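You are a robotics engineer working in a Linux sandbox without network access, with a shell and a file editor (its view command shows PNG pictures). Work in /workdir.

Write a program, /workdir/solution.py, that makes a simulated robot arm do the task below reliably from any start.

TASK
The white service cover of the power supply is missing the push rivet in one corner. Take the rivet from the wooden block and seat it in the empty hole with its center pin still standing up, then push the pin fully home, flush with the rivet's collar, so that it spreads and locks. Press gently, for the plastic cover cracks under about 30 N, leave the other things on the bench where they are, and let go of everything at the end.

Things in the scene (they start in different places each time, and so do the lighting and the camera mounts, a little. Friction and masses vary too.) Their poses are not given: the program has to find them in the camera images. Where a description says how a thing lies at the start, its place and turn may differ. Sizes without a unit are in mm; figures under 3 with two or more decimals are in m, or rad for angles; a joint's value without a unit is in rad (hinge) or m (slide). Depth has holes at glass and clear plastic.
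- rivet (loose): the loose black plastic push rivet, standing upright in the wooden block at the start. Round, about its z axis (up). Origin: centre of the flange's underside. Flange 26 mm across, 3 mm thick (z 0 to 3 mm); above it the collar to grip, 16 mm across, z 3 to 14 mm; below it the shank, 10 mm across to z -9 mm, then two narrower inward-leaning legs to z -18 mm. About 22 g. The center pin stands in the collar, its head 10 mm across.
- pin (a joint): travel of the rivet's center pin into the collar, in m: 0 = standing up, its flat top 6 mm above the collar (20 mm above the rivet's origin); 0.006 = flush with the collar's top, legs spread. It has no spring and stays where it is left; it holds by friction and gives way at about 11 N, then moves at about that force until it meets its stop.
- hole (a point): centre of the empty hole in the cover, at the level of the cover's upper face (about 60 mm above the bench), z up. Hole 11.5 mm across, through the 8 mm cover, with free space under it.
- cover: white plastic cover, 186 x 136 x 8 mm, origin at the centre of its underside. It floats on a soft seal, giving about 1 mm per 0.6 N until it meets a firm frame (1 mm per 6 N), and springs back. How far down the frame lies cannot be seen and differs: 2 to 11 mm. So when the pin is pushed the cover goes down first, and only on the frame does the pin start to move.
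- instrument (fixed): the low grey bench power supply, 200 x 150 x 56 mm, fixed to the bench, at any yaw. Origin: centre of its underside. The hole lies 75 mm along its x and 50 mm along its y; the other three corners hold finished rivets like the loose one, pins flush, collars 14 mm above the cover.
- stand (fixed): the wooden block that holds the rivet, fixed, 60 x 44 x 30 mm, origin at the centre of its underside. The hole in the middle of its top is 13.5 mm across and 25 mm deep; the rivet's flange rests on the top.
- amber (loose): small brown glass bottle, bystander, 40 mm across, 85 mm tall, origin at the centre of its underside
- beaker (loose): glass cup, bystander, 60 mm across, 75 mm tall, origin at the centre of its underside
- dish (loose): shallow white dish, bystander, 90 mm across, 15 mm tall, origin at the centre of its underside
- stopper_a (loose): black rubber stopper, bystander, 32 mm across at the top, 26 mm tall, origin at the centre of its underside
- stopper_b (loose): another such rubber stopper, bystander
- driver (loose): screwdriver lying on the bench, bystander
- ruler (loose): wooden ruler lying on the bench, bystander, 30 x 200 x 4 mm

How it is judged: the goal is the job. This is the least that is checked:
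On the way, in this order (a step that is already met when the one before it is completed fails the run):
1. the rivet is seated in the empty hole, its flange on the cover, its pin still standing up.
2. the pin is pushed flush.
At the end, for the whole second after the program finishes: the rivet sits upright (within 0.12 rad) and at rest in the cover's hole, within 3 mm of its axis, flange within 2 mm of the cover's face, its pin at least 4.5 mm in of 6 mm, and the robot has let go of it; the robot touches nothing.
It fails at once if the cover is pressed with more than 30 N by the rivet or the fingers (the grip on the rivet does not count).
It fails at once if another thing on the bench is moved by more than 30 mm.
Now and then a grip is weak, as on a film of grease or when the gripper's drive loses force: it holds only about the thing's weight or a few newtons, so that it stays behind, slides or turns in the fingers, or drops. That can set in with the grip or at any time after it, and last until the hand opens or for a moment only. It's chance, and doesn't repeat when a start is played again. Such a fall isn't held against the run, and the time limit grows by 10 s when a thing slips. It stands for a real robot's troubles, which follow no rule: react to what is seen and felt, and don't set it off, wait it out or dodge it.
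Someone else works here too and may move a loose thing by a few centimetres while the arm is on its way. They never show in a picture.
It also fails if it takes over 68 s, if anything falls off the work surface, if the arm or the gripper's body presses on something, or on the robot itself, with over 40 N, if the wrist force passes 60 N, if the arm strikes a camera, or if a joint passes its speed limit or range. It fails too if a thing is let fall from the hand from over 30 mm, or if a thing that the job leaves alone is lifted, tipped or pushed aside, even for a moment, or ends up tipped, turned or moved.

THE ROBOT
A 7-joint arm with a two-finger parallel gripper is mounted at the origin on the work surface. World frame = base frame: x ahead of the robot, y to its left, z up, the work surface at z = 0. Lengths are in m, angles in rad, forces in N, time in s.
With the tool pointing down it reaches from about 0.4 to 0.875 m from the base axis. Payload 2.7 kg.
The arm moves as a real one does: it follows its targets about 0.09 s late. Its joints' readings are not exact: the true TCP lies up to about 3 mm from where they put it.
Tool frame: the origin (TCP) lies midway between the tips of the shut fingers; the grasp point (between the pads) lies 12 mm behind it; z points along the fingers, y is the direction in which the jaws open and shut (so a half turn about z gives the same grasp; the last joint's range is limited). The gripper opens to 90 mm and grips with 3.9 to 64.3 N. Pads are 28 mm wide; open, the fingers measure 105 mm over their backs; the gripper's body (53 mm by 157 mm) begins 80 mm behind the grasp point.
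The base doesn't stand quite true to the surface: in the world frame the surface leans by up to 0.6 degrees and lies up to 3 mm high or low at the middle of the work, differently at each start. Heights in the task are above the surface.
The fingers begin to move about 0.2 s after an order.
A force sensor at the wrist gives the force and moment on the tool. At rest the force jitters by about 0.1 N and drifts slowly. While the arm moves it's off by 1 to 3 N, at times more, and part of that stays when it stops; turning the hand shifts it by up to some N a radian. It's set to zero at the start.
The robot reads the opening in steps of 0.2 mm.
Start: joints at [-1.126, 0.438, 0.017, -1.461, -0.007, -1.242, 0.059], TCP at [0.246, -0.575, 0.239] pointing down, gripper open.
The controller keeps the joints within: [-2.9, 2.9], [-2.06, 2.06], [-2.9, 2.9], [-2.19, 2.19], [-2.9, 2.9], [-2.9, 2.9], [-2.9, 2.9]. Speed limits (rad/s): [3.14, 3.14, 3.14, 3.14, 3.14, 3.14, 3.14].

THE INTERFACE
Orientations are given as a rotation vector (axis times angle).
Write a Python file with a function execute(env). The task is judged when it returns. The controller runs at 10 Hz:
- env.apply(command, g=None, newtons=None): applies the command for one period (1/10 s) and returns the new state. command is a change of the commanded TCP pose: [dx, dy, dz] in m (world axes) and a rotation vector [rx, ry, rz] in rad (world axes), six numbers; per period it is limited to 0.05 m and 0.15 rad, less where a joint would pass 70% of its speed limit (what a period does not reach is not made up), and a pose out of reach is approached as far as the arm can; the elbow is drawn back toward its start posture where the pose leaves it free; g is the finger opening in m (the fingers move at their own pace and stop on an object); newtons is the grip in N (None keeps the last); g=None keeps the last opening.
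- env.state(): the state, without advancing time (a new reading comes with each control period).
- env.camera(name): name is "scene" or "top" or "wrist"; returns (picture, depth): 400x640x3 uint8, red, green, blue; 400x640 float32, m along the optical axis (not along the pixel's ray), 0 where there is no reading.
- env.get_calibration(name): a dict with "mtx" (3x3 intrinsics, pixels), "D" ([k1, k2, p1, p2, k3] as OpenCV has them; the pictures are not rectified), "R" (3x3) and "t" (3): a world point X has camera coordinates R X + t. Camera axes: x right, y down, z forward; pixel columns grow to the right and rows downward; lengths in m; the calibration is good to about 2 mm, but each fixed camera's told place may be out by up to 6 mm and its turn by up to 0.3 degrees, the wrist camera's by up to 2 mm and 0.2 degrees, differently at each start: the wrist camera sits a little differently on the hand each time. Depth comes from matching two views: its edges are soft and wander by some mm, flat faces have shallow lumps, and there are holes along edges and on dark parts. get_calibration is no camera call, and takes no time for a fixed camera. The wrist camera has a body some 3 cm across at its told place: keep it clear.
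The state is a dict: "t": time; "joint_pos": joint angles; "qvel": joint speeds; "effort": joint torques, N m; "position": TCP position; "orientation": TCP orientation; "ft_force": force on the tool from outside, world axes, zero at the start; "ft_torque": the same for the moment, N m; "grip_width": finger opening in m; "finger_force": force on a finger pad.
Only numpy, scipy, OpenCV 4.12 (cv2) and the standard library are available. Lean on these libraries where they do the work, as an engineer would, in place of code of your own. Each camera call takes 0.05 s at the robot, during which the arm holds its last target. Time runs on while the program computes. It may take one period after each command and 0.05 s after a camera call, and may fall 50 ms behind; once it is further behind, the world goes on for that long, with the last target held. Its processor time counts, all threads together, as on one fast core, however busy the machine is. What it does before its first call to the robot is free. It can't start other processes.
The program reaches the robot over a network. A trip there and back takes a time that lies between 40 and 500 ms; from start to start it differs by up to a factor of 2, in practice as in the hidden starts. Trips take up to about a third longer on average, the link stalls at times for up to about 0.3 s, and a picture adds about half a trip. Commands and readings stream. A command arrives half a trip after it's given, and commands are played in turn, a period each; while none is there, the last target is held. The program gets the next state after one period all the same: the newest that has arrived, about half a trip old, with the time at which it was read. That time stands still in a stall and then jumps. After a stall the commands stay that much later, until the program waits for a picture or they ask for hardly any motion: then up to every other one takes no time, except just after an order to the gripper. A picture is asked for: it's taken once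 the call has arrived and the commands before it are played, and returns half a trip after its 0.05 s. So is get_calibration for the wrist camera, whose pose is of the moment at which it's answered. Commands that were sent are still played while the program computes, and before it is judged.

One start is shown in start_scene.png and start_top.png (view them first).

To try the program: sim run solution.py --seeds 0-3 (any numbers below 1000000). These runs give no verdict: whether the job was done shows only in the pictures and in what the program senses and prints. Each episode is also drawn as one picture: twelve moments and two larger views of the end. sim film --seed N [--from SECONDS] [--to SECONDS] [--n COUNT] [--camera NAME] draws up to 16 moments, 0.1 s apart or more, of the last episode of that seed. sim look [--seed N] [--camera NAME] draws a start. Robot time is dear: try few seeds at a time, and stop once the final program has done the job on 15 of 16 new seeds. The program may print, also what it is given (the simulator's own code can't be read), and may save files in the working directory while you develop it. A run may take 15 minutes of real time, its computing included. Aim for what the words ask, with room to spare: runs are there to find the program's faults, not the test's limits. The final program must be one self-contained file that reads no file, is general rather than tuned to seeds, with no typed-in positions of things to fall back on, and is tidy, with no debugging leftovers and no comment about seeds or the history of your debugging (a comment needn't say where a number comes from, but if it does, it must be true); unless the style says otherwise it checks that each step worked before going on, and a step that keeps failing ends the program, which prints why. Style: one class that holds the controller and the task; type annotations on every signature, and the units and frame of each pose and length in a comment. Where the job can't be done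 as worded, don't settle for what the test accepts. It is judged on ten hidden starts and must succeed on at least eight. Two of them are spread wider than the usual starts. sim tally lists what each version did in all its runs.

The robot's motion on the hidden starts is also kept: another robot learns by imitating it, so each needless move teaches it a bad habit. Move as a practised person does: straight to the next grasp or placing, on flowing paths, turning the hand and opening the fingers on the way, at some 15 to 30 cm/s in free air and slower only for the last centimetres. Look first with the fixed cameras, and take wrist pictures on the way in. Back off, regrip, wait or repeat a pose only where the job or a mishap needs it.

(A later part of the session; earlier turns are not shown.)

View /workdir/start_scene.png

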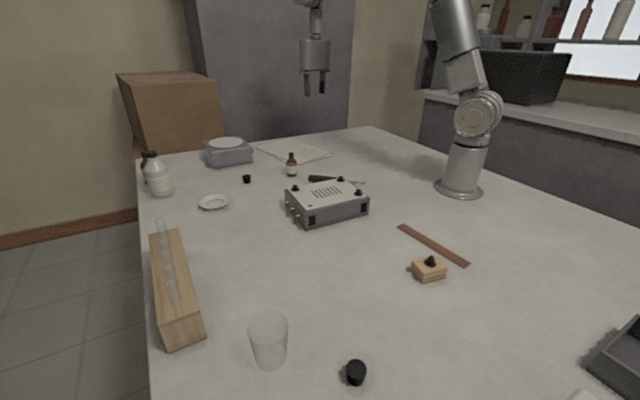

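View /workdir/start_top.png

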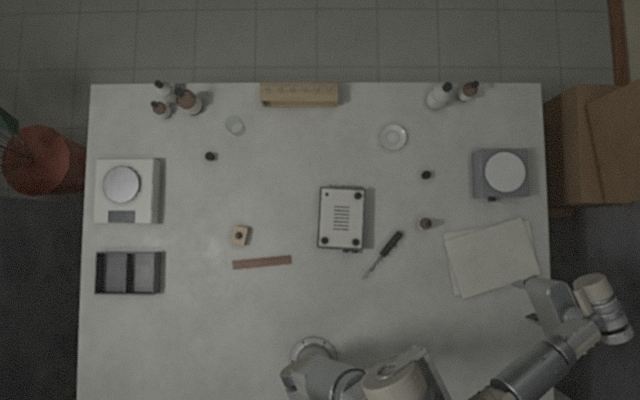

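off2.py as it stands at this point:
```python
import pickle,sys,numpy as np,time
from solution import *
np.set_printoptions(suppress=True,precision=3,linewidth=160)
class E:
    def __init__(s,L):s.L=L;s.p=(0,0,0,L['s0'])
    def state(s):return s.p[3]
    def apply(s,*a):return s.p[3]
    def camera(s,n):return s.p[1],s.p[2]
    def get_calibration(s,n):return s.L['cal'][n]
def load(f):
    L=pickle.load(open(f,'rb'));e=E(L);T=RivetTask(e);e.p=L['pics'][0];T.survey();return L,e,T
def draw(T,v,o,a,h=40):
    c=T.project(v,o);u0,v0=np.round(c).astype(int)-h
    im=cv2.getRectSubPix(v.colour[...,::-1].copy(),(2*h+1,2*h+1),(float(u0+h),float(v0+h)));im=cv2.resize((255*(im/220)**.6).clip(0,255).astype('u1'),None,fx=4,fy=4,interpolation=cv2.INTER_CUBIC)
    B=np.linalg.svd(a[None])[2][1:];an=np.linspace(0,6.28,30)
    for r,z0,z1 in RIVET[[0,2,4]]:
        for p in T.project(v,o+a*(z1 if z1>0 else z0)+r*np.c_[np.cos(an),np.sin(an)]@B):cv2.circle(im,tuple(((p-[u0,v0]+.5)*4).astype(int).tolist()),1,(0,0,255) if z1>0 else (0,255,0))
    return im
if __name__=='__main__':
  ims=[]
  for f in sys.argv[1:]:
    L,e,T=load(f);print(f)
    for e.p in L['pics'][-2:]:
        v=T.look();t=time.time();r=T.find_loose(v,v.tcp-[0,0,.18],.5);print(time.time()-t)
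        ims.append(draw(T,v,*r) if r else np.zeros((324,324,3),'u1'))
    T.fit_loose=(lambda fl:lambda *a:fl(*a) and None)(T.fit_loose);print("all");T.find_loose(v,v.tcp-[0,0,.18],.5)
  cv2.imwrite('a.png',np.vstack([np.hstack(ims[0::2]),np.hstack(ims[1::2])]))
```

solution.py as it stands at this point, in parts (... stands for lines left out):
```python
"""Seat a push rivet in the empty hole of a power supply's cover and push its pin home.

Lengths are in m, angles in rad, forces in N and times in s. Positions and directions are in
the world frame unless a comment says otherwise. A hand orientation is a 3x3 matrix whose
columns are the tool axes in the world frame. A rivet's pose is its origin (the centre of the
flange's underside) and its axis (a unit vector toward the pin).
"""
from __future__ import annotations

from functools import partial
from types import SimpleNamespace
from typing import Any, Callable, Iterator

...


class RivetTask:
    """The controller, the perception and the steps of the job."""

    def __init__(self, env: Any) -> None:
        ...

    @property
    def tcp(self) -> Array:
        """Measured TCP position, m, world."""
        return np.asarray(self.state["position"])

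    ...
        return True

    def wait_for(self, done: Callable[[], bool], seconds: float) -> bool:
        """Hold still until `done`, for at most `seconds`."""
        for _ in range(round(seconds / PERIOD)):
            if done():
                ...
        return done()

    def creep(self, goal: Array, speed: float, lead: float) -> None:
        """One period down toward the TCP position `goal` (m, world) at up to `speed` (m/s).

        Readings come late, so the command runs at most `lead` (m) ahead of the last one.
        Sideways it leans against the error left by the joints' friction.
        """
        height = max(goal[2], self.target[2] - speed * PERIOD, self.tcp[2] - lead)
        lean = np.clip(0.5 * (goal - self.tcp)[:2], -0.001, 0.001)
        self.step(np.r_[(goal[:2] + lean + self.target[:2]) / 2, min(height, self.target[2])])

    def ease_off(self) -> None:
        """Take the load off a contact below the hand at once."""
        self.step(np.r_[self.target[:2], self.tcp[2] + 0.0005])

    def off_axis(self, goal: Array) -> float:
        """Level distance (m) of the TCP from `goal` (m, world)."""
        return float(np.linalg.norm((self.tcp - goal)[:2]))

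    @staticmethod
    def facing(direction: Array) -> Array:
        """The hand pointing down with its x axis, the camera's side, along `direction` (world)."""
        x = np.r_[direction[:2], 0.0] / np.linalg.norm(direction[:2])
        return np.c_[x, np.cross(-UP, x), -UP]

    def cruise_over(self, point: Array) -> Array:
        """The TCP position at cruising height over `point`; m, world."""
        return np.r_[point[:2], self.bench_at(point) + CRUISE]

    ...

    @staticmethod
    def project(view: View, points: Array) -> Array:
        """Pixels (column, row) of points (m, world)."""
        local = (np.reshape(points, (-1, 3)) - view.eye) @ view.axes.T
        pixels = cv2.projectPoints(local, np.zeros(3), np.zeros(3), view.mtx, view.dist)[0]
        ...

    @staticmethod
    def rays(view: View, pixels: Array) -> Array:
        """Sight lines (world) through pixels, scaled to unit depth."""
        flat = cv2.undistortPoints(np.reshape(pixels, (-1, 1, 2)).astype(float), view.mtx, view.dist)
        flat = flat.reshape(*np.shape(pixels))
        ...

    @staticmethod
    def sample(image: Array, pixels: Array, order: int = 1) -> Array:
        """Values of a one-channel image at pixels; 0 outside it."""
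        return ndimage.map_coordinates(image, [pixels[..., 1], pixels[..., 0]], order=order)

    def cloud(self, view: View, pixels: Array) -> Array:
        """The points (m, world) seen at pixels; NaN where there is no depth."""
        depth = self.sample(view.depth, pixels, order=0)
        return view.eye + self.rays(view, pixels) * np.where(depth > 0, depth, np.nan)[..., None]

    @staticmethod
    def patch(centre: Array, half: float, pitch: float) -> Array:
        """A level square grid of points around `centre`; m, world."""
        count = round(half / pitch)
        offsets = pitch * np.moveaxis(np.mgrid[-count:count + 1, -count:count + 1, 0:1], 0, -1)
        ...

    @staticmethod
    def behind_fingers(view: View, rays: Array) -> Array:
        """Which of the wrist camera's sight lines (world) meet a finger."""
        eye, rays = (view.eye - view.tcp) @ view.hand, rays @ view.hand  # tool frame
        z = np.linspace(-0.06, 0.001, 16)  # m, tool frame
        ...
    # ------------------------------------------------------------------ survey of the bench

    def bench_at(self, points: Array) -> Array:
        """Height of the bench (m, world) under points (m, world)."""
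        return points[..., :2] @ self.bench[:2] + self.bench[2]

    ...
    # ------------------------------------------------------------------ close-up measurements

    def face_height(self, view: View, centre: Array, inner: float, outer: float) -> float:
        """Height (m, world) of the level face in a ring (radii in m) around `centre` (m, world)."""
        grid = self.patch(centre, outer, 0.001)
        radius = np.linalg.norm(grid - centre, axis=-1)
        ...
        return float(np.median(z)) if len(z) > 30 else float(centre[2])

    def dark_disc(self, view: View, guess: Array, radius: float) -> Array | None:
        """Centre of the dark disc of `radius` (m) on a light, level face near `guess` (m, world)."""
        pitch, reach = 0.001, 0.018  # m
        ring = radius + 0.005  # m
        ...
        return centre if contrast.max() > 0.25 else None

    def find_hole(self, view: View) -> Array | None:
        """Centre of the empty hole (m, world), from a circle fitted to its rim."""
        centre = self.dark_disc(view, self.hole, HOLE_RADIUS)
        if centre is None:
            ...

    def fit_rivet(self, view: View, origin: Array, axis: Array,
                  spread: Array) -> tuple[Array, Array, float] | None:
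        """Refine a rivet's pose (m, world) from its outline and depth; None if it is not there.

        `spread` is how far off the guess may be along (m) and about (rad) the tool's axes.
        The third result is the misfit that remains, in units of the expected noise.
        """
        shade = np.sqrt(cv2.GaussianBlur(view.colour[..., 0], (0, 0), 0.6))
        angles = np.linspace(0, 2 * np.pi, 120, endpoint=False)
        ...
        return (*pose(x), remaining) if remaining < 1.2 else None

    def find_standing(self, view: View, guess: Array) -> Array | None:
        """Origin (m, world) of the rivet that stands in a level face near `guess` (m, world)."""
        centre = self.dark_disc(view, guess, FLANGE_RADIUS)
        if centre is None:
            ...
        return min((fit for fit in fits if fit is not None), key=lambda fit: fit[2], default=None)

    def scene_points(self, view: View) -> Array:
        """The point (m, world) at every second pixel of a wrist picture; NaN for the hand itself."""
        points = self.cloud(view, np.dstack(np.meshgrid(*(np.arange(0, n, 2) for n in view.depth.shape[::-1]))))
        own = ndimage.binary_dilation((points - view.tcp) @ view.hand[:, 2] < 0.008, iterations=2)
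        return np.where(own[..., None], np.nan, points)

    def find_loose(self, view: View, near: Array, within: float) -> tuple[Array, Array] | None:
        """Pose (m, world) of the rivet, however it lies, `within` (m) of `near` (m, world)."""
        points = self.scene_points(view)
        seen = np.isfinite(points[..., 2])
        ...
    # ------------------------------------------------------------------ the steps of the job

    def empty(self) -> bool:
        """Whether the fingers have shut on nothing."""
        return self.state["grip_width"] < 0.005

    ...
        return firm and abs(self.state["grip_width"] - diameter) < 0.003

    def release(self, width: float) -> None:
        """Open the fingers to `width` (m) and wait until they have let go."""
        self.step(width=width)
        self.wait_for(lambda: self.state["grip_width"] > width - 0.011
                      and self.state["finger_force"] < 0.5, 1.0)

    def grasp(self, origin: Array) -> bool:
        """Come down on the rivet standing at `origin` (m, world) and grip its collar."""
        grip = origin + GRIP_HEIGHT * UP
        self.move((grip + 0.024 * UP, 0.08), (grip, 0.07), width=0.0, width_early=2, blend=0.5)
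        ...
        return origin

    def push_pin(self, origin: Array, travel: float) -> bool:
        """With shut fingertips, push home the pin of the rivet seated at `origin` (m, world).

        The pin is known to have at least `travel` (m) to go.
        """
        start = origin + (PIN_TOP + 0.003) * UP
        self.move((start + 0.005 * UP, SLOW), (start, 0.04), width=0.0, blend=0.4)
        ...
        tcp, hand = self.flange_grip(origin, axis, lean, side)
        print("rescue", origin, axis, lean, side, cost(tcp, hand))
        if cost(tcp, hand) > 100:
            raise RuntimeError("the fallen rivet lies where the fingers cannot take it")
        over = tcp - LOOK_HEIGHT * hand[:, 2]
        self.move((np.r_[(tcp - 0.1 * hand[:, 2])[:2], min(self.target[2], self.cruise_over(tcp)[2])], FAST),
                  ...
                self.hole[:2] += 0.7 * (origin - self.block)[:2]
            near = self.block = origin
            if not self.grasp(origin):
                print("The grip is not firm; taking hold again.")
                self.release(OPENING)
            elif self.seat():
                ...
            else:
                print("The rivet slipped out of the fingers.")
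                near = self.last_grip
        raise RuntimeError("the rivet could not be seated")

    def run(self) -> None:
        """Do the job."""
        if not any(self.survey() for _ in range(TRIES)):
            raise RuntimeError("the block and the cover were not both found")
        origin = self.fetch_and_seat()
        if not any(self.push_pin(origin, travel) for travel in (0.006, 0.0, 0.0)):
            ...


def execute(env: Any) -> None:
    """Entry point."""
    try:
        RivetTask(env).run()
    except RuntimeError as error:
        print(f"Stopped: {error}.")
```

```bash
cd /workdir; cat > solution.py <<'E'
"""Seat a push rivet in the empty hole of a power supply's cover and push its pin home.

The top camera finds the block and the hole; the wrist camera measures each on the way in. The
rivet is carried by its collar, lowered into the hole and let go, and the shut fingertips push the
pin until the force shows that it has met its stop. A rivet that falls is stood in the block again.

Lengths are in m, angles in rad, forces in N and times in s. Positions and directions are in the
world frame unless a comment says otherwise. A "hand" is an orientation: a 3x3 matrix whose columns
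are the tool axes in the world frame. A rivet's pose is its origin (the centre of the flange's
underside) and its axis (a unit vector toward the pin).
"""
from __future__ import annotations

from functools import partial
from types import SimpleNamespace
from typing import Any, Callable, Iterator

import cv2
import numpy as np
from scipy import ndimage, signal
from scipy.optimize import least_squares
from scipy.spatial import KDTree
from scipy.spatial.transform import Rotation

Array = np.ndarray
View = SimpleNamespace  # a picture with the poses of its camera and the hand, see RivetTask.look

UP = np.array([0.0, 0.0, 1.0])
PERIOD = 0.1  # s
TRIES = 3  # at a step, before giving up

# The rivet as coaxial cylinders: radius, bottom, top; m, rivet frame.
RIVET = 1e-3 * np.array([[13, 0, 3], [8, 3, 14], [5, 14, 20], [5, -9, 0], [3.5, -18, -9]])
FLANGE_RADIUS, COLLAR_RADIUS = 0.013, 0.008  # m
FLANGE_MIDDLE, COLLAR_TOP, PIN_TOP = 0.0015, 0.014, 0.020  # m above the rivet's origin
LEG_LENGTH = 0.018  # m below the rivet's origin
ON_HEAD, ON_LEGS = -0.43, 0.51  # rad, elevations of the axis of a rivet lying on a level face
HOLE_RADIUS = 0.00575  # m
CORNER = np.array([0.075, 0.050])  # m, the hole in the instrument's frame
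COVER_HEIGHT, BLOCK_HEIGHT = 0.060, 0.030  # m above the bench

GRIP_FORCE = 15.0  # N
GRIP_HEIGHT = 0.0055  # m, fingertips above the rivet's origin when they hold its collar
FLANGE_GRIP = np.array([0.003, 0.004])  # m, TCP from the flange's middle: toward the head, past it
OPENING, WIDE_OPENING = 0.030, 0.040  # m, of the fingers around the collar and the flange

CRUISE = 0.140  # m, TCP above the bench at which a held rivet clears everything
LOOK_HEIGHT = 0.050  # m, TCP above a face that the wrist camera is to measure
LOOK_BACK = 0.013  # m along tool -x, so that the fingers do not hide what is measured
INNER_REACH = 0.43  # m from the base axis, which paths keep outside of
WRIST_BACK = 0.30  # m, roughly, from the TCP back to the wrist
WRIST_REACH = (0.39, 0.82)  # m, the wrist's distance from the base axis
PICK_LEAN, MAX_LEAN = 0.35, 0.85  # rad, of the hand from pointing down, with a fallen rivet
FAST, BRISK, SLOW = 0.27, 0.16, 0.10  # m/s: across the bench, up and down, near things
TURN_RATE = 0.9  # rad/s

JAM_FORCE = 2.5  # N, the rivet stands on something instead of entering its hole
STILL_FORCE = 8.5  # N, below which the pin does not slide
HOME_FORCE = 14.5  # N, above the force at which the pin slides
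LAST_FORCE = 19.0  # N, at which a push ends however far the pin has gone


class RivetTask:
    """The controller, the perception and the steps of the job."""

    def __init__(self, env: Any) -> None:
        self.env = env
        self.state = env.state()
        self.target = self.tcp.copy()  # commanded TCP position, m, world
        self.target_hand = self.hand  # commanded hand, world
        self.wrist_lens = env.get_calibration("wrist")
        self.eye_in_hand = (self.eye_of(self.wrist_lens) - self.tcp) @ self.hand  # m, tool frame
        self.hand_to_camera = self.wrist_lens["R"] @ self.hand  # tool axes to camera axes
        self.scene_camera = self.eye_of(env.get_calibration("scene"))  # m, world
        self.bench = np.zeros(3)  # the bench is z = bench . (x, y, 1); m, world
        self.block = np.zeros(3)  # centre of the hole in the block's top, m, world
        self.hole = np.zeros(3)  # centre of the hole in the cover's face, m, world
        self.finished = np.zeros((3, 3))  # origins of the three finished rivets, m, world
        self.last_grip = self.tcp  # TCP position when the fingers last held something, m, world

    # ------------------------------------------------------------------ motion

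    @property
    def tcp(self) -> Array:
        """Measured TCP position, m, world."""
        return np.asarray(self.state["position"])

    @property
    def hand(self) -> Array:
        """Measured hand, world."""
        return Rotation.from_rotvec(self.state["orientation"]).as_matrix()

    @property
    def lift(self) -> float:
        """Upward force on the tool (N, world), with the sensor's drift."""
        return float(self.state["ft_force"][2])

    def empty(self) -> bool:
        """Whether the fingers have shut on nothing."""
        return self.state["grip_width"] < 0.005

    def off_axis(self, goal: Array) -> float:
        """Level distance (m) of the TCP from `goal` (m, world)."""
        return float(np.linalg.norm((self.tcp - goal)[:2]))

    @staticmethod
    def facing(direction: Array) -> Array:
        """The hand pointing down with its x axis, the camera's side, along `direction` (world)."""
        x = np.r_[direction[:2], 0.0] / np.linalg.norm(direction[:2])
        return np.c_[x, np.cross(-UP, x), -UP]

    def step(self, position: Array | None = None, hand: Array | None = None,
             width: float | None = None) -> None:
        """Command a TCP position (m, world), a hand and a finger opening (m) for one period."""
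        position = self.target if position is None else position
        hand = self.target_hand if hand is None else hand
        turn = Rotation.from_matrix(hand @ self.target_hand.T).as_rotvec()
        self.state = self.env.apply(np.r_[position - self.target, turn], width, GRIP_FORCE)
        self.target, self.target_hand = position.copy(), hand
        if self.state["finger_force"] > 1.0 and not self.empty():
            self.last_grip = self.tcp

    def move(self, *legs: tuple[Array, float], hand: Array | None = None, turn_leg: int = 0,
             width: float | None = None, width_early: int | None = None, blend: float = 0.7,
             stop: Callable[[], bool] | None = None) -> bool:
        """Flow along legs of (TCP position in m, world; speed in m/s); False if `stop` ends it.

        Corners and ends are rounded over `blend` (s). The hand turns to `hand` during leg
        `turn_leg`. `width` (m) is ordered at the start, or `width_early` periods before the end.
        """
        first_hand = self.target_hand
        turn = np.zeros(3) if hand is None else Rotation.from_matrix(hand @ first_hand.T).as_rotvec()
        times, knots = [0.0], [np.r_[self.target, 0.0]]  # a knot: position, share of the turn
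        for i, (end, speed) in enumerate(legs):
            line = np.linspace(knots[-1], np.r_[end, float(i >= turn_leg)], 11)
            radius = np.hypot(line[:, 0], line[:, 1])
            line[:, :2] *= np.maximum(1.0, min(INNER_REACH, *radius[[0, -1]]) / radius)[:, None]
            gaps = np.diff(line, axis=0)
            spans = np.maximum(np.linalg.norm(gaps[:, :3], axis=1) / speed,
                               gaps[:, 3] * np.linalg.norm(turn) / TURN_RATE)
            times += list(times[-1] + np.cumsum(spans + 1e-6))
            knots += list(line[1:])
        count = int(np.ceil((times[-1] + blend) / PERIOD))
        window = signal.windows.hann(31)
        window /= window.sum()
        at = PERIOD * np.arange(1, count + 1)[:, None] - np.linspace(0, blend, len(window))
        path = np.transpose([np.interp(at, times, column) @ window for column in np.transpose(knots)])
        order_at = 0 if width_early is None else max(0, count - width_early)
        for i, point in enumerate(path):
            pace = point[:3] - self.target  # m per period, world
            self.step(point[:3], Rotation.from_rotvec(turn * point[3]).as_matrix() @ first_hand,
                      width if i == order_at else None)
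            if stop is not None and stop():
                pace[2] = max(pace[2], 0.0)  # brake smoothly, but go no lower
                for share in (0.8, 0.5, 0.2):
                    self.step(self.target + share * pace)
                return False
        return True

    def creep(self, goal: Array, speed: float, lead: float) -> None:
        """One period down toward the TCP position `goal` (m, world) at up to `speed` (m/s).

        Readings come late, so the command runs at most `lead` (m) ahead of the last one.
        Sideways it leans against the error left by the joints' friction.
        """
        height = max(goal[2], self.target[2] - speed * PERIOD, self.tcp[2] - lead)
        lean = np.clip(0.5 * (goal - self.tcp)[:2], -0.001, 0.001)
        self.step(np.r_[(goal[:2] + lean + self.target[:2]) / 2, min(height, self.target[2])])

    def ease_off(self) -> None:
        """Take the load off a contact below the hand at once."""
        self.step(np.r_[self.target[:2], self.tcp[2] + 0.0005])

    def wait_for(self, done: Callable[[], bool], seconds: float) -> bool:
        """Hold still until `done`, for at most `seconds`."""
        for _ in range(round(seconds / PERIOD)):
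            if done():
                break
            self.step()
        return done()

    def closed_on(self, radius: float) -> bool:
        """Wait for the closing fingers; whether they firmly grip a part of `radius` (m)."""
        firm = self.wait_for(lambda: self.state["finger_force"] > 0.7 * GRIP_FORCE or self.empty(), 1.0)
        return firm and abs(self.state["grip_width"] - 2 * radius) < 0.003

    def release(self, width: float) -> None:
        """Open the fingers to `width` (m) and wait until they have let go."""
        free = min(self.state["grip_width"] + 0.003, width - 0.001)  # m
        self.step(width=width)
        if not self.wait_for(lambda: self.state["grip_width"] > free, 2.0):
            raise RuntimeError("the fingers do not open")

    def cruise_over(self, point: Array) -> Array:
        """The TCP position at cruising height over `point`; m, world."""
        return np.r_[point[:2], self.bench_at(point) + CRUISE]

    def fly_to(self, point: Array, width: float | None = None,
               stop: Callable[[], bool] | None = None) -> bool:
        """Go to where the wrist camera measures `point` (m, world), opening to `width` (m)."""
        hand = self.facing(point)
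        end = point + LOOK_HEIGHT * UP - LOOK_BACK * hand[:, 0]
        # Stopping a little short spares the base joint a reversal, in which it sticks.
        end += np.clip(0.05 * (self.target - end) @ hand[:, 1], -0.004, 0.004) * hand[:, 1]
        if self.off_axis(end) < 0.04:
            rise = np.r_[self.target[:2], max(self.target[2], end[2] - 0.015)]
            return self.move((rise, SLOW), (end, SLOW), hand=hand, turn_leg=1, width=width, stop=stop)
        rise = np.r_[self.target[:2], max(self.target[2], self.cruise_over(self.target)[2] - 0.01)]
        unplug = np.minimum(self.target + 0.012 * UP, rise)  # gently, while the rivet is in its hole
        return self.move((unplug, 0.06), (rise, BRISK), (self.cruise_over(end), FAST), (end, 0.13),
                         hand=hand, turn_leg=2, width=width, stop=stop)

    # ------------------------------------------------------------------ cameras

    @staticmethod
    def eye_of(lens: dict[str, Array]) -> Array:
        """Position (m, world) of a calibrated camera."""
        return -lens["R"].T @ lens["t"]

    def look(self, camera: str = "wrist") -> View:
        """Take a picture. `eye` (m) and `axes` are the camera's pose in the world frame."""
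        if camera == "wrist":
            # The arm lags its target, and the picture has to match the pose that is read.
            for _ in range(2):
                self.step()
                colour, depth = self.env.camera(camera)
                self.state = self.env.state()
                if self.off_axis(self.target) < 0.004 and abs(self.tcp[2] - self.target[2]) < 0.0025:
                    break
            else:  # the target was out of reach, and the controller has stayed short of it
                self.target, self.target_hand = self.tcp.copy(), self.hand
            lens = self.wrist_lens
            eye, axes = self.tcp + self.hand @ self.eye_in_hand, self.hand_to_camera @ self.hand.T
        else:
            colour, depth = self.env.camera(camera)
            lens = self.env.get_calibration(camera)
            eye, axes = self.eye_of(lens), lens["R"]
        return View(colour=colour.astype(np.float32), depth=depth, mtx=lens["mtx"], dist=lens["D"],
                    eye=eye, axes=axes, tcp=self.tcp, hand=self.hand, gap=self.state["grip_width"])

    @staticmethod
    def project(view: View, points: Array) -> Array:
        """Pixels (column, row) of points (m, world)."""
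        local = (np.reshape(points, (-1, 3)) - view.eye) @ view.axes.T
        pixels = cv2.projectPoints(local, np.zeros(3), np.zeros(3), view.mtx, view.dist)[0]
        return pixels.reshape(*np.shape(points)[:-1], 2)

    @staticmethod
    def scale(view: View, point: Array) -> float:
        """Pixels per m at `point` (m, world)."""
        return float(view.mtx[0, 0] / (view.axes[2] @ (point - view.eye)))

    @staticmethod
    def rays(view: View, pixels: Array) -> Array:
        """Sight lines (world) through pixels, scaled to unit depth."""
        flat = cv2.undistortPoints(np.reshape(pixels, (-1, 1, 2)).astype(float), view.mtx, view.dist)
        flat = flat.reshape(np.shape(pixels))
        return np.concatenate([flat, np.ones_like(flat[..., :1])], axis=-1) @ view.axes

    @staticmethod
    def sample(image: Array, pixels: Array, order: int = 1) -> Array:
        """Values of a one-channel image at pixels; 0 outside it."""
        return ndimage.map_coordinates(image, [pixels[..., 1], pixels[..., 0]], order=order)

    def cloud(self, view: View, pixels: Array) -> Array:
        """The points (m, world) seen at pixels; NaN where there is no depth."""
        depth = self.sample(view.depth, pixels, order=0)
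        return view.eye + self.rays(view, pixels) * np.where(depth > 0, depth, np.nan)[..., None]

    def whole_cloud(self, view: View, stride: int) -> Array:
        """The point (m, world) at every `stride`-th pixel of a picture."""
        rows, columns = view.depth.shape
        return self.cloud(view, np.dstack(np.meshgrid(range(0, columns, stride), range(0, rows, stride))))

    @staticmethod
    def patch(centre: Array, half: float, pitch: float) -> Array:
        """A level square grid of points around `centre`; m, world."""
        count = round(half / pitch)
        offsets = pitch * np.moveaxis(np.mgrid[-count:count + 1, -count:count + 1, 0:1], 0, -1)
        return centre + offsets[:, :, 0]

    @staticmethod
    def behind_fingers(view: View, rays: Array) -> Array:
        """Which of the wrist camera's sight lines (world) meet a finger."""
        eye, rays = (view.eye - view.tcp) @ view.hand, rays @ view.hand  # m, tool frame
        z = np.linspace(-0.06, 0.001, 16)  # m, tool frame
        points = np.abs(eye + rays[:, None] * ((z - eye[2]) / rays[:, 2:])[..., None])
        across = np.abs(points[..., 1] - view.gap / 2 - 0.005) < 0.007
        return (across & (points[..., 0] < np.minimum(0.011 - 0.3 * z, 0.016))).any(axis=1)

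    # ------------------------------------------------------------------ survey of the bench

    def bench_at(self, points: Array) -> Array:
        """Height of the bench (m, world) under points (m, world)."""
        return points[..., :2] @ self.bench[:2] + self.bench[2]

    @staticmethod
    def boxes(mask: Array, points: Array) -> Iterator[tuple[Array, Array, float, Array]]:
        """For each region of a mask: centre (x, y) and sides (m, world), yaw (rad), its own mask."""
        kernel = np.ones((3, 3), np.uint8)
        solid = cv2.morphologyEx(mask.astype(np.uint8), cv2.MORPH_CLOSE, kernel)
        count, labels = cv2.connectedComponents(cv2.morphologyEx(solid, cv2.MORPH_OPEN, kernel))
        for label in np.flatnonzero(np.bincount(labels[mask], minlength=count)[1:] > 40) + 1:
            region = (labels == label) & mask
            centre, sides, yaw = cv2.minAreaRect(points[region][:, :2].astype(np.float32))
            yield (np.array(centre), np.sort(sides)[::-1],
                   np.radians(yaw + (90 if sides[0] < sides[1] else 0)), region)

    def survey(self) -> bool:
        """Find the bench, the block and the hole, to about a centimetre, with the top camera."""
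        view = self.look("top")
        points = self.whole_cloud(view, 1)
        radius = np.hypot(points[..., 0], points[..., 1])
        near = (radius > 0.25) & (radius < 0.92) & (points[..., 0] > 0)
        flat = points[near & (np.abs(points[..., 2]) < 0.025)][::7]
        for tolerance in (0.008, 0.005, 0.004):  # m
            self.bench = np.linalg.lstsq(np.c_[flat[:, :2], np.ones(len(flat))], flat[:, 2], None)[0]
            flat = flat[np.abs(flat[:, 2] - self.bench_at(flat)) < tolerance]
        height = np.where(near, points[..., 2] - self.bench_at(points), 0.0)
        grey = view.colour.mean(axis=2)

        # The instrument is the box of its size with three dark corners; the fourth has the hole.
        covers = []
        for centre, sides, yaw, _ in self.boxes((height > 0.045) & (height < 0.085), points):
            misfit = np.abs(sides - [0.200, 0.150]).sum()
            corners = np.c_[CORNER * [[1, 1], [1, -1], [-1, -1], [-1, 1]], np.full(4, COVER_HEIGHT)]
            corners = Rotation.from_euler("z", yaw).apply(corners) + np.r_[centre, self.bench_at(centre)]
            shade = [self.sample(grey, self.project(view, self.patch(corner, 0.010, 0.002))).mean()
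                     for corner in corners]
            if misfit < 0.04 and max(shade) > 1.15 * sorted(shade)[2]:
                covers.append((misfit, corners[np.argsort(shade)]))

        # The block is the wood-coloured box of its size with something dark on its top.
        warmth = (view.colour[..., 0] - view.colour[..., 2]) / (3 * grey + 10)
        warmth -= np.median(warmth[near])
        blocks = []
        for centre, sides, _, region in self.boxes((height > 0.016) & (height < 0.060), points):
            misfit = np.abs(np.r_[sides, np.median(height[region])] - [0.060, 0.044, BLOCK_HEIGHT]).sum()
            top = np.r_[centre, self.bench_at(centre) + BLOCK_HEIGHT]
            shade = self.sample(grey, self.project(view, self.patch(top, 0.006, 0.002))).mean()
            if misfit < 0.04 and warmth[region].mean() > 0.03:
                blocks.append((misfit + 0.06 * shade / np.percentile(grey[region], 75), top))
        if not covers or not blocks:
            return False
        corners = min(covers, key=lambda found: found[0])[1]
        self.finished, self.hole = corners[:3], corners[3]
        self.block = min(blocks, key=lambda found: found[0])[1]
        return True

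    # ------------------------------------------------------------------ close-up measurements

    def face_height(self, view: View, centre: Array, inner: float, outer: float) -> float:
        """Height (m, world) of the level face in a ring (radii in m) around `centre` (m, world)."""
        grid = self.patch(centre, outer, 0.001)
        radius = np.linalg.norm(grid - centre, axis=-1)
        z = self.cloud(view, self.project(view, grid[(radius > inner) & (radius < outer)]))[:, 2]
        z = z[np.abs(z - centre[2]) < 0.016]
        return float(np.median(z)) if len(z) > 30 else float(centre[2])

    def dark_disc(self, view: View, guess: Array, radius: float) -> Array | None:
        """Centre of the dark disc of `radius` (m) on a light, level face near `guess` (m, world)."""
        pitch, reach, ring = 0.001, 0.018, radius + 0.005  # m
        cells = round(ring / pitch)
        distance = pitch * np.hypot(*np.mgrid[-cells:cells + 1, -cells:cells + 1])
        inside, around = distance < radius - 0.001, (distance > radius + 0.001) & (distance < ring)
        kernel = (around / around.sum() - inside / inside.sum()).astype(np.float32)
        centre = guess.copy()
        for _ in range(2):
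            centre[2] = self.face_height(view, centre, radius + 0.003, radius + 0.009)
            grid = self.patch(centre, reach + cells * pitch, pitch)
            shade = np.log(self.sample(view.colour[..., 0], self.project(view, grid)) + 10)
            _, contrast, _, (column, row) = cv2.minMaxLoc(cv2.matchTemplate(shade, kernel, cv2.TM_CCORR))
            centre = grid[row + cells, column + cells]
        return centre if contrast > 0.25 else None

    def find_hole(self, view: View) -> Array | None:
        """Centre of the empty hole (m, world), from a circle fitted to its rim."""
        centre = self.dark_disc(view, self.hole, HOLE_RADIUS)
        if centre is None:
            return None
        # The lit inner wall blurs the far rim, so the half toward the camera is used.
        toward = view.eye - centre
        angles = np.arctan2(toward[1], toward[0]) + np.linspace(-1.9, 1.9, 36)
        spokes = np.c_[np.cos(angles), np.sin(angles), np.zeros_like(angles)]
        radii = np.arange(0.002, 0.009, 0.0001)  # m
        shade = self.sample(view.colour.mean(axis=2),
                            self.project(view, centre + spokes[:, None] * radii[:, None]))
        rim = spokes * radii[ndimage.gaussian_filter1d(shade, 3, order=1).argmax(axis=1), None]
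        fit = least_squares(lambda x: np.linalg.norm(rim[:, :2] - x[:2], axis=1) - x[2],
                            [0.0, 0.0, HOLE_RADIUS], loss="soft_l1", f_scale=0.0002,
                            x_scale=0.001, gtol=None)
        if abs(fit.x[2] - HOLE_RADIUS) > 0.0008 or np.median(np.abs(fit.fun)) > 0.0004:
            return None
        return centre + np.r_[fit.x[:2], 0.0]

    @staticmethod
    def surface_gap(points: Array, origin: Array, axis: Array) -> Array:
        """Signed distance (m) of points from the surface of a rivet; all in m, world."""
        z = (points - origin) @ axis
        r = np.linalg.norm(points - origin - z[..., None] * axis, axis=-1)
        dr = r[..., None] - RIVET[:, 0]
        dz = np.maximum(RIVET[:, 1] - z[..., None], z[..., None] - RIVET[:, 2])
        outside = np.hypot(np.maximum(dr, 0), np.maximum(dz, 0))
        return (outside + np.minimum(np.maximum(dr, dz), 0)).min(axis=-1)

    @staticmethod
    def outline_gap(view: View, rays: Array, origin: Array, axis: Array) -> Array:
        """Signed distance (m) of sight lines from the outline of a rivet; all in m, world.

        Seen along a line, each cylinder is an ellipse swept along its foreshortened axis.
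        """
        rays = rays / np.linalg.norm(rays, axis=-1, keepdims=True)
        offset = view.eye - origin - (rays @ (view.eye - origin))[..., None] * rays
        cos = np.clip(np.abs(rays @ axis), 0.08, 0.99999)[..., None]
        sin = np.sqrt(1 - cos ** 2)
        along = (offset @ axis)[..., None] / sin
        across = np.sqrt(np.maximum((offset ** 2).sum(axis=-1, keepdims=True) - along ** 2, 1e-12))
        beyond = np.maximum(np.maximum(RIVET[:, 1] * sin - along, along - RIVET[:, 2] * sin), 0) / cos
        radius = np.hypot(beyond, across)
        return ((radius - RIVET[:, 0]) * radius / np.hypot(beyond / cos, across)).min(axis=-1)

    def fit_rivet(self, view: View, origin: Array, axis: Array,
                  spread: Array) -> tuple[Array, Array, float] | None:
        """Refine a rivet's pose (m, world) from its outline and depth; None if it is not there.

        `spread` is how far off the guess may be along (m) and about (rad) the tool's axes.
        The third result is the misfit that remains, in units of the expected noise.
        """
        shade = np.sqrt(cv2.GaussianBlur(view.colour[..., 0], (0, 0), 0.6))
        angles = np.linspace(0, 2 * np.pi, 120, endpoint=False)
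        spokes = np.c_[np.cos(angles), np.sin(angles)]
        scale = self.scale(view, origin)

        def pose(x: Array) -> tuple[Array, Array]:
            shift, turn = (x[:6] * spread).reshape(2, 3) @ view.hand.T  # m and rad, world
            return origin + shift, Rotation.from_rotvec(turn).apply(axis)

        def misfit(x: Array) -> Array:
            inset = 0.0004 + 0.0001 * x[6]  # m, by which the edges found lie inside the outline
            guess = pose(x)
            return np.r_[(self.outline_gap(view, edges, *guess) + inset) * scale / 0.5,
                         self.surface_gap(points, *guess) * scale / 1.6, x]

        x = np.zeros(7)
        for reach in (0.0045, 0.003, 0.0015):  # m, how far from the expected outline edges are sought
            guess = pose(x)
            centre = self.project(view, guess[0] + FLANGE_MIDDLE * guess[1])
            pixels = centre + spokes[:, None] * np.arange(0.003 * scale, 0.026 * scale, 0.33)[:, None]
            rays = self.rays(view, pixels)
            rise = ndimage.gaussian_filter1d(self.sample(shade, pixels), 1.5, order=1)
            rise[np.abs(self.outline_gap(view, rays, *guess)) > reach] = -1.0
            edges, strength = rays[np.arange(len(rays)), rise.argmax(axis=1)], rise.max(axis=1)
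            clear = ~self.behind_fingers(view, edges)
            if not clear.any():
                return None
            edges = edges[clear & (strength > 0.5 * np.median(strength[clear]))]

            pixels = np.round(centre + scale * 0.0013 * np.mgrid[-16:17, -16:17].reshape(2, -1).T)
            rays, points = self.rays(view, pixels), self.cloud(view, pixels)
            points = points[~self.behind_fingers(view, rays)
                            & (self.outline_gap(view, rays, *guess) < -0.002)
                            & (self.surface_gap(points, *guess) < 0.012)]
            if len(edges) < 12 or len(points) < 20:
                return None
            if not x.any():  # a slide or a turn in the fingers would leave the solver in a side valley
                x = min((np.r_[0, 0, slide, 0, turn, 0, 0] for slide in np.linspace(-1, 4, 11)
                         for turn in (-3, 0, 3)), key=lambda trial: np.log1p(misfit(trial) ** 2).sum())
            fit = least_squares(misfit, x, loss="soft_l1", max_nfev=12, ftol=1e-3)
            x = fit.x
        errors = np.minimum(np.abs(fit.fun[:-len(x)]), 4.0)
        remaining = (errors[:len(edges)].mean() + errors[len(edges):].mean()) / 2
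        return (*pose(x), remaining) if remaining < 1.2 else None

    def find_standing(self, view: View, guess: Array) -> Array | None:
        """Origin (m, world) of the rivet that stands in a level face near `guess` (m, world)."""
        centre = self.dark_disc(view, guess, FLANGE_RADIUS)
        if centre is None:
            return None
        found = self.fit_rivet(view, centre, UP, np.array([0.002, 0.002, 0.0002, 0, 0, 0]))
        return None if found is None else found[0]

    def find_held(self, view: View) -> tuple[Array, Array] | None:
        """Pose (m, tool frame) of the rivet in the fingers, where it may have slid or turned."""
        by_pin = view.gap < 2 * COLLAR_RADIUS - 0.005
        depth = COLLAR_TOP + 0.001 if by_pin else GRIP_HEIGHT  # m, tool frame
        found = self.fit_rivet(view, view.tcp + depth * view.hand[:, 2], -view.hand[:, 2],
                               np.array([0.002, 0.001, 0.003, 0, 0.1, 0]))
        return None if found is None else ((found[0] - view.tcp) @ view.hand, found[1] @ view.hand)

    def pin_standing(self, view: View, origin: Array) -> float:
        """How far (m) the pin of the rivet at `origin` (m, world) stands out; NaN without depth."""
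        grid = self.patch(origin + (COLLAR_TOP + PIN_TOP) / 2 * UP, 0.005, 0.0005)
        z = self.cloud(view, self.project(view, grid))[..., 2]
        if np.isfinite(z).mean() < 0.5:
            return np.nan
        return float(np.nanpercentile(z, 85) - origin[2] - COLLAR_TOP)

    # ------------------------------------------------------------------ a fallen rivet

    def surroundings(self, view: View) -> Array:
        """The point (m, world) at every second pixel of a wrist picture; NaN for the hand itself."""
        points = self.whole_cloud(view, 2)
        own = ndimage.binary_dilation((points - view.tcp) @ view.hand[:, 2] < 0.008, iterations=2)
        return np.where(own[..., None], np.nan, points)

    def fit_loose(self, view: View, middle: Array) -> tuple[Array, Array] | None:
        """Pose (m, world) of a rivet that lies in any way at about `middle` (m, world)."""
        scale = self.scale(view, middle)
        half, slack = round(0.027 * scale), round(0.007 * scale)  # pixels
        offsets = np.arange(-half - slack, half + slack + 1)
        pixels = self.project(view, middle) + np.dstack(np.meshgrid(offsets, offsets))
        shade = np.log(self.sample(view.colour[..., 0], pixels) + 10)
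        rays = self.rays(view, pixels)
        dark, light = np.percentile(shade, [3, 70])
        fits = []
        for rise, count in ((ON_HEAD, 24), (ON_LEGS, 24), (1.4, 4)):  # rad; the last is nearly upright
            matches = []
            for yaw in np.linspace(0, 2 * np.pi, count, endpoint=False):
                axis = np.r_[np.cos(rise) * np.cos(yaw), np.cos(rise) * np.sin(yaw), np.sin(rise)]
                origin = middle - FLANGE_MIDDLE * axis
                gap = self.outline_gap(view, rays[slack:-slack, slack:-slack], origin, axis)
                inside, around = gap < -0.0004, (gap > 0) & (gap < 0.0024)
                kernel = (around / around.sum() - inside / inside.sum()).astype(np.float32)
                _, contrast, _, at = cv2.minMaxLoc(cv2.matchTemplate(shade, kernel, cv2.TM_CCORR))
                matches.append((contrast, origin + (np.array(at) - slack) / scale @ view.axes[:2], axis))
            contrast, origin, axis = max(matches, key=lambda match: match[0])
            if contrast > 0.38 * max(light - dark, 0.4):
                fits.append(self.fit_rivet(view, origin, axis, np.repeat([0.002, 0.1], 3)))
        for origin, axis, misfit in sorted(filter(None, fits), key=lambda fit: fit[2]):
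            # The outline also fits inside a larger dark thing, so its surround must be light.
            gap = self.outline_gap(view, rays, origin, axis)
            own = np.median(shade[gap < -0.001])
            lit = shade[(gap > 0.0005) & (gap < 0.0025)] > own + 0.4 * (light - own)
            if misfit < 0.85 and lit.mean() > 0.65:
                return origin, axis
        return None

    def find_loose(self, view: View, near: Array, within: float) -> tuple[Array, Array] | None:
        """Pose (m, world) of the rivet, however it lies, `within` (m) of `near` (m, world)."""
        points = self.surroundings(view)
        seen = np.isfinite(points[..., 2])
        nearest = ndimage.distance_transform_edt(~seen, return_distances=False, return_indices=True)
        z = ndimage.median_filter(points[..., 2][tuple(nearest)], 3)
        cell = 2 / self.scale(view, near)  # m
        bump = z - ndimage.grey_opening(z, round(0.034 / cell))
        red = view.colour[::2, ::2, 0].astype(np.uint8)
        labels, _ = ndimage.label((bump > 0.005) & (red < 0.8 * cv2.medianBlur(red, 41)))
        cover = (self.hole + self.finished.sum(axis=0)) / 4
        candidates = []
        for label in np.flatnonzero(np.bincount(labels[seen])[1:] * cell ** 2 > 1e-4) + 1:
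            blob = points[(labels == label) & seen]
            middle = np.median(blob, axis=0)
            size = np.percentile(np.linalg.norm(blob - middle, axis=1), 90)
            to_near, to_block, to_cover, *to_finished = np.linalg.norm(
                (np.vstack([near, self.block, cover, self.finished]) - middle)[:, :2], axis=1)
            support = max(BLOCK_HEIGHT * (to_block < 0.04), COVER_HEIGHT * (to_cover < 0.125))
            if (0.006 < size < 0.022 and to_near < within and min(to_finished) > 0.018
                    and middle[2] < self.bench_at(middle) + support + 0.035):
                sight = (middle - view.eye) / np.linalg.norm(middle - view.eye)
                candidates.append((to_near, middle + 0.005 * sight))
        candidates.sort(key=lambda candidate: candidate[0])
        return next(filter(None, (self.fit_loose(view, middle) for _, middle in candidates[:5])), None)

    def search(self, near: Array) -> tuple[View, Array, Array]:
        """Look for the rivet, first around `near` (m, world); the picture and its pose (m, world)."""
        for spot in (near, (self.block + self.hole) / 2, self.hole, self.block):
            hand = self.facing(spot)
            reach = max(np.linalg.norm(spot[:2]) - 0.04, INNER_REACH)
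            over = self.cruise_over(reach * hand[:, 0]) + 0.02 * UP
            rise = np.r_[self.target[:2], max(self.target[2], over[2] - 0.04)]
            self.move((rise, BRISK), (over, FAST), hand=hand, turn_leg=1, width=WIDE_OPENING)
            view = self.look()
            found = self.find_loose(view, np.r_[spot[:2], self.bench_at(spot)], 0.35)
            if found is not None:
                return view, *found
        raise RuntimeError("the fallen rivet was not found lying free")

    def awkwardness(self, ground: Array, tree: KDTree, tcp: Array, hand: Array) -> float:
        """Cost of a pose (m, world) of the open hand: its turn (rad), or over 100 if impossible.

        `ground` holds the points (m, world) of what lies around, `tree` their x and y.
        """
        back = np.linspace(0.0, 0.08, 9)  # m from the fingertips
        fingers = np.c_[np.minimum(0.0095 + back / 4, 0.014), WIDE_OPENING / 2 + 0.006 + back / 4, -back]
        body = np.c_[np.full(5, 0.027), np.linspace(0.0, 0.079, 5), np.full(5, -0.085)]
        shell = np.vstack([np.vstack([fingers, body]) * [x, y, 1] for x in (-1, 1) for y in (-1, 1)])
        shell = tcp + shell @ hand.T  # the hand's edges, from the tool frame to the world frame
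        below = ground[tree.query(shell[:, :2], k=6)[1], 2].max(axis=1)
        overlap = max((below - shell[:, 2]).max() - 0.001, 0.0)  # m
        wrist = (tcp - WRIST_BACK * hand[:, 2])[:2]  # m, world
        overreach = max(WRIST_REACH[0] - np.linalg.norm(wrist), np.linalg.norm(wrist) - WRIST_REACH[1],
                        0.25 - np.linalg.norm(wrist - self.scene_camera[:2]), 0.0)  # m
        now, then = (np.arctan2(np.cross(at, axes[:, 0])[2], at[:2] @ axes[:2, 0])  # rad from radial
                     for at, axes in ((self.target, self.target_hand), (tcp, hand)))
        return abs(then - now) + 100 * (abs(then) > 2.2) + 2e4 * overlap + 3e3 * overreach

    def flange_grip(self, origin: Array, axis: Array, lean: float, side: int) -> tuple[Array, Array]:
        """TCP position (m, world) and hand that take a rivet (m, world) by the rim of its flange.

        The hand leans by `lean` (rad) toward the head, its camera on that `side` (1) or not (-1).
        """
        head = self.facing(axis)
        hand = Rotation.from_rotvec(-lean * head[:, 1]).as_matrix() @ head
        return origin + FLANGE_MIDDLE * axis + hand[:, ::2] @ FLANGE_GRIP, hand * [side, side, 1]

    def rescue(self, near: Array) -> Array:
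        """Pick up the rivet that fell around `near` (m, world); returns where it is now (m, world)."""
        view, origin, axis = self.search(near)
        if axis[2] > 0.97 and np.linalg.norm(origin - [self.block, self.hole], axis=1).min() < 0.005:
            return origin  # it fell into a hole
        ground = self.surroundings(view).reshape(-1, 3)
        ground = np.vstack([ground[self.surface_gap(ground, origin, axis) > 0.006],
                            self.patch(origin - 0.015 * UP, 0.02, 0.003).reshape(-1, 3)])
        cost = partial(self.awkwardness, ground, KDTree(ground[:, :2]))

        leans = min(PICK_LEAN, np.arccos(axis[2])) - np.arange(0, 0.75, 0.12)
        lean, side = min(((lean, side) for lean in leans for side in (1, -1)),
                         key=lambda way: cost(*self.flange_grip(origin, axis, *way)) - 10 * way[0])
        tcp, hand = self.flange_grip(origin, axis, lean, side)
        if cost(tcp, hand) > 100:
            raise RuntimeError("the fallen rivet lies where the fingers cannot take it")
        self.move((self.cruise_over(tcp - 0.1 * hand[:, 2]), FAST),
                  (tcp - LOOK_HEIGHT * hand[:, 2], SLOW), hand=hand)
        closer = self.find_loose(self.look(), origin, 0.04)
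        if closer is None or closer[1] @ axis < 0.8:
            return origin
        if axis[2] > 0.95:  # an upright rivet has no heading worth turning the hand for
            tcp += closer[0] - origin
        else:
            tcp, hand = self.flange_grip(*closer, lean, side)
        tare = self.lift
        if not self.move((tcp - 0.025 * hand[:, 2], 0.08), (tcp, 0.03), hand=hand, blend=0.4,
                         stop=lambda: self.lift - tare > 2 * JAM_FORCE):
            self.ease_off()
        self.step(width=0.0)
        if not self.closed_on(FLANGE_RADIUS):
            self.release(WIDE_OPENING)
            return closer[0]
        return self.set_right(*closer, cost)

    def set_right(self, origin: Array, axis: Array, cost: Callable[[Array, Array], float]) -> Array:
        """Stand the rivet just gripped by its flange (m, world) in the block; returns where it is.

        If that takes too steep a lean of the hand, it is laid down on its legs instead, from where
        the next grip can do it. `cost` rates a TCP position (m, world) and a hand.
        """
        hand = self.target_hand
        held, held_axis = (origin - self.tcp) @ hand, axis @ hand  # m, tool frame
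        upright = np.arccos(-held_axis[2]) < MAX_LEAN
        if upright:  # the fingertips reach below the flange, so the rivet drops the last bit
            new_origin, new_axis = self.block + 0.008 * UP, UP
        else:  # a little steeper than it will lie, so that the legs touch down first
            new_origin = origin + (FLANGE_MIDDLE * axis[2] + 0.001) * UP
            new_axis = self.facing(axis)[:, 0] * np.cos(ON_LEGS + 0.08) + UP * np.sin(ON_LEGS + 0.08)
        righted = Rotation.align_vectors([new_axis], [axis])[0]
        ways = []
        for yaw in np.linspace(-np.pi, np.pi, 24, endpoint=False):
            turned = (Rotation.from_euler("z", yaw) * righted).as_matrix() @ hand
            place = new_origin - turned @ held
            regrip = 0.0 if upright else min(
                cost(*self.flange_grip(new_origin, turned @ held_axis, PICK_LEAN, side)) for side in (1, -1))
            ways.append((cost(place, turned) + regrip / 10, place, turned))
        _, place, turned = min(ways, key=lambda way: way[0])
        if upright:
            legs = ((self.cruise_over(self.target) - 0.01 * UP, BRISK), (self.cruise_over(place), FAST),
                    (place + 0.022 * UP, BRISK), (place + 0.013 * UP, 0.04))
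        else:
            legs = ((self.target + 0.025 * UP, SLOW), (place + 0.025 * UP, SLOW), (place + 0.006 * UP, 0.05))
        if not self.move(*legs, hand=turned, turn_leg=1, stop=self.empty):
            return self.last_grip
        tare = self.lift
        for _ in range(40):
            if self.tcp[2] < place[2] + 0.0005 or self.lift - tare > JAM_FORCE:
                break
            self.creep(place - 0.001 * UP, 0.015, 0.004)
        self.release(WIDE_OPENING)
        return new_origin

    # ------------------------------------------------------------------ the steps of the job

    def grasp(self, origin: Array) -> bool:
        """Come down on the rivet standing at `origin` (m, world) and grip its collar."""
        grip = origin + GRIP_HEIGHT * UP
        self.move((grip + 0.024 * UP, 0.08), (grip, 0.07), width=0.0, width_early=2, blend=0.5)
        return self.closed_on(COLLAR_RADIUS)

    def insert(self, origin: Array, axis: Array) -> bool:
        """Lower the held rivet (pose in m, tool frame) into the hole; False if it jams or is lost."""
        hand = self.target_hand
        if np.hypot(*axis[:2]) > 0.04:  # it has turned in the fingers
            hand = Rotation.align_vectors([UP], [hand @ axis])[0].as_matrix() @ hand
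        seat = self.hole - hand @ origin  # TCP position with the rivet seated, m, world
        entry = seat + (LEG_LENGTH + 0.003) * UP
        over = np.r_[seat[:2], min(self.target[2], entry[2] + 0.010)]
        if not self.move((over, 0.06), (entry, 0.04), hand=hand, blend=0.4, stop=self.empty):
            return False
        tare = self.lift
        patience = 10  # periods that may be spent on lining up
        for _ in range(80):
            force, above = self.lift - tare, self.tcp[2] - seat[2]
            if above < 0.0003 or force > JAM_FORCE or self.empty():
                break
            # The legs find the hole from further off than the shank does.
            play = np.interp(above, [0.008, 0.009, 0.013, LEG_LENGTH], [0.003, 0.0009, 0.0009, 0.002])
            lining_up = self.off_axis(seat) > play and patience > 0
            patience -= lining_up
            self.creep(seat - 0.0012 * UP, 0.004 if lining_up else 0.02, 0.0036)
        if force > JAM_FORCE:
            self.ease_off()
        return above < 0.002

    def carry_in(self) -> bool:
        """Carry the gripped rivet to the hole and lower it in; False if it ends up out of the hand."""
        for _ in range(TRIES):
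            if not self.fly_to(self.hole, stop=self.empty):
                return False
            view = self.look()
            hole, held = self.find_hole(view), self.find_held(view)
            if hole is not None:
                self.hole = hole
                if held is not None and self.insert(*held):
                    return True
            if self.empty():
                return False
            print("The rivet and the hole are not lined up; measuring again.")
        if hole is None:
            raise RuntimeError("the wrist camera does not find the hole")
        # The rivet sits badly in the fingers: put it down mid-cover, to be picked up anew.
        middle = np.r_[(self.hole + self.finished.sum(axis=0))[:2] / 4, self.hole[2]]
        self.move((self.hole + LOOK_HEIGHT * UP, SLOW), (middle + LOOK_HEIGHT * UP, BRISK),
                  (middle + (LEG_LENGTH + PIN_TOP) * UP, SLOW))
        self.release(OPENING)
        return False

    def seated(self) -> tuple[Array, float] | None:
        """If the rivet is seen seated: its origin (m, world) and how far (m) its pin stands out."""
        view = self.look()
        origin = self.find_standing(view, self.hole)
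        if origin is None or np.linalg.norm(origin - self.hole) > 0.003:
            return None
        return origin, self.pin_standing(view, origin)

    def fetch_and_seat(self) -> tuple[Array, float]:
        """Bring the rivet into the hole; its origin (m, world) and how far (m) its pin stands out."""
        near = self.block  # where the rivet is thought to be, m, world
        for attempt in range(3 * TRIES):
            origin = None
            if np.linalg.norm(near - self.block) < 0.035:
                self.fly_to(self.block, width=OPENING)
                origin = self.find_standing(self.look(), self.block)
            elif np.linalg.norm(near - self.hole) < 0.035:
                self.fly_to(self.hole, width=OPENING)
                if (found := self.seated()) is not None:
                    return found
            if origin is None:
                print("The rivet is in neither hole; picking it up.")
                near = self.rescue(near)
                continue
            if attempt == 0:  # most of the top camera's error is the same at the cover
                error = 0.7 * np.r_[(origin - self.block)[:2], 0.0]  # m, world
                self.hole, self.finished = self.hole + error, self.finished + error
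            near = self.block = origin
            if not self.grasp(origin):
                print("The grip is not firm; taking hold again.")
                self.release(OPENING)
            elif not self.carry_in():
                print("The rivet is out of the fingers.")
                near = self.last_grip
            else:
                self.release(OPENING)
                self.move((np.r_[self.target[:2], self.hole[2] + PIN_TOP + 0.009], 0.09),
                          hand=self.facing(self.hole), blend=0.4)
                if (found := self.seated()) is not None:
                    return found
                near = self.hole
        raise RuntimeError("the rivet could not be seated")

    def push_pin(self, origin: Array, travel: float) -> bool:
        """With shut fingertips, push home the pin of the rivet seated at `origin` (m, world).

        The pin is known to have at least `travel` (m) to go.
        """
        start = origin + (PIN_TOP + 0.003) * UP
        self.move((start + 0.005 * UP, SLOW), (start, 0.04), width=0.0, blend=0.4)
        if not self.wait_for(self.empty, 2.0):
            raise RuntimeError("the fingers do not shut")
        tare = self.lift
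        deepest = origin + (COLLAR_TOP - 0.020) * UP  # beyond the lowest frame
        stop = start[2] - travel  # the highest (m, world) that the TCP can be with the pin at its stop
        for _ in range(150):
            force = max(self.lift - tare, 2 * self.state["finger_force"])  # the two pads share the load
            if force < STILL_FORCE:
                stop = self.tcp[2] - travel
            home = force > HOME_FORCE and self.tcp[2] < stop + 0.001
            if home or force > LAST_FORCE or self.target[2] <= deepest[2]:
                break
            # The cover may go down briskly, but the pin's stop is met at a crawl.
            self.creep(deepest, np.clip((self.target[2] - stop + 0.001) / PERIOD, 0.002, 0.014), 0.006)
        self.ease_off()
        clear = origin + 1.5 * LOOK_HEIGHT * UP - LOOK_BACK * self.target_hand[:, 0]
        self.move((start + 0.005 * UP, 0.08), (clear, BRISK), blend=0.5)
        found = self.seated()
        return force > HOME_FORCE and found is not None and not found[1] > 0.002

    def run(self) -> None:
        """Do the job."""
        if not any(self.survey() for _ in range(TRIES)):
            raise RuntimeError("the block and the cover were not both found")
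        origin, standing = self.fetch_and_seat()
        print(f"The rivet is seated; its pin stands {1000 * standing:.1f} mm out.")
        travel = max(np.fmin(standing, PIN_TOP - COLLAR_TOP), 0.0)  # m
        if not any(self.push_pin(origin, travel if attempt == 0 else 0.0) for attempt in range(TRIES)):
            raise RuntimeError("the pin was not felt and seen to go flush")
        print("The pin is flush.")


def execute(env: Any) -> None:
    """Entry point."""
    try:
        RivetTask(env).run()
    except RuntimeError as error:
        print(f"Stopped: {error}.")
E
cat > off3.py <<'E'
from off2 import *
import glob
E.get_calibration=lambda s,n:s.L['cal'].get(n,s.L['cal']['top'])
for k in '17936417908 17942417851 17939753723 17940604402 17970553734 17966295689 18377136790 18607023199 18526557549 18606459126 18592116987'.split():
    L,e,T=load('data/r_%s.pkl'%k);print(k,T.block,T.hole);fl=T.fit_loose
    for i,e.p in enumerate(L['pics'][2:],2):
        T.state=e.p[3];T.target=T.tcp;T.target_hand=T.hand
        if e.p[3]['grip_width']<.035:continue
        v=T.look();out=[]
        def spy(v,m):
            r=fl(v,m)
            if r:out.append(np.r_[r[0],r[1]])
        T.fit_loose=spy;t=time.time();T.find_loose(v,np.r_[v.tcp[:2],0],.4);print('  ',i,round(time.time()-t,1),*out)
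Q=[]
for f in glob.glob('data/r_*'):
    for c,g,s in pickle.load(open(f,'rb'))['log']:
        if s['position'][2]<.115 and abs(Rotation.from_rotvec(s['orientation']).as_matrix()[2,2])>.999:Q.append((np.hypot(*s['position'][:2]),s['position'][2],s['joint_pos'][3]))
Q=np.array(Q);print(Q[Q[:,2].argsort()][[0,30,100,300,600]])
E
OMP_NUM_THREADS=1 python3 off3.py; awk 'length>110' solution.py
```

```text
17936417908 [0.371 0.368 0.037] [0.553 0.01  0.066]
   2 1.3 [ 0.441  0.281  0.01  -0.72  -0.436  0.54 ]
   3 1.2 [ 0.441  0.28   0.01  -0.729 -0.424  0.537]
17942417851 [0.42  0.405 0.026] [0.408 0.086 0.058]
   3 1.4 [ 0.281  0.171  0.007  0.011 -0.85   0.527]
   4 1.5 [ 0.281  0.171  0.007  0.03  -0.844  0.536]
17939753723 [0.608 0.37  0.025] [0.627 0.044 0.053]
   2 2.5 [0.606 0.234 0.01  0.217 0.813 0.54 ]
   3 2.3 [0.606 0.234 0.01  0.222 0.8   0.558]
17940604402 [0.546 0.32  0.028] [ 0.688 -0.01   0.061]
   2 1.8 [ 0.58   0.24   0.011 -0.375  0.748  0.548]
   3 3.0 [ 0.58   0.24   0.011 -0.377  0.747  0.548] [ 0.546  0.322  0.022 -0.001 -0.854  0.52 ]
17970553734 [0.347 0.269 0.034] [ 0.543 -0.108  0.061]
   3 1.0 [0.527 0.099 0.015 0.587 0.657 0.473]
   4 1.2 [0.527 0.099 0.015 0.593 0.652 0.473]
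17966295689 [ 0.465 -0.283  0.028] [0.486 0.001 0.06 ]
   2 1.8 [ 0.471 -0.181  0.015  0.094  0.917 -0.389]
   3 2.0 [ 0.471 -0.181  0.015  0.081  0.923 -0.375]
18377136790 [0.605 0.399 0.036] [ 0.645 -0.012  0.065]
   3 2.3 [ 0.579  0.298  0.01   0.673 -0.615 -0.411]
18607023199 [0.605 0.399 0.036] [ 0.645 -0.012  0.065]
   2 2.6 [ 0.625  0.071  0.072  0.045 -0.914 -0.404]
   3 1.1 [ 0.624  0.073  0.07   0.049 -0.922 -0.384]
   4 2.6 [ 0.623  0.073  0.069  0.047 -0.845  0.533]
   5 1.2 [ 0.623  0.074  0.069  0.039 -0.846  0.532]
18526557549 [0.606 0.369 0.029] [0.667 0.075 0.059]
   2 1.1
   3 1.8
   4 1.4
   5 2.0
18606459126 [0.616 0.32  0.028] [ 0.661 -0.079  0.06 ]
   2 2.6 [ 0.637  0.041  0.077  0.23  -0.893 -0.387]
   3 1.6 [ 0.637  0.042  0.076  0.217 -0.886 -0.41 ]
   4 1.3 [ 0.636  0.038  0.074  0.221 -0.846  0.485]
   5 0.9 [ 0.636  0.039  0.074  0.223 -0.854  0.471]
18592116987 [0.562 0.325 0.034] [0.682 0.046 0.06 ]
   3 1.3
   4 2.5 [ 0.676  0.046  0.078 -0.005 -0.017  1.   ]
   5 0.9 [ 0.675  0.046  0.078 -0.031 -0.045  0.999]
   7 0.8
   8 1.9 [ 0.676  0.046  0.078 -0.01  -0.018  1.   ]
   9 1.5 [ 0.675  0.046  0.078 -0.04  -0.046  0.998]
[[ 0.426  0.088 -2.176]
 [ 0.427  0.099 -2.141]
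 [ 0.441  0.065 -2.101]
 [ 0.489  0.07  -1.982]
 [ 0.518  0.066 -1.917]]
```

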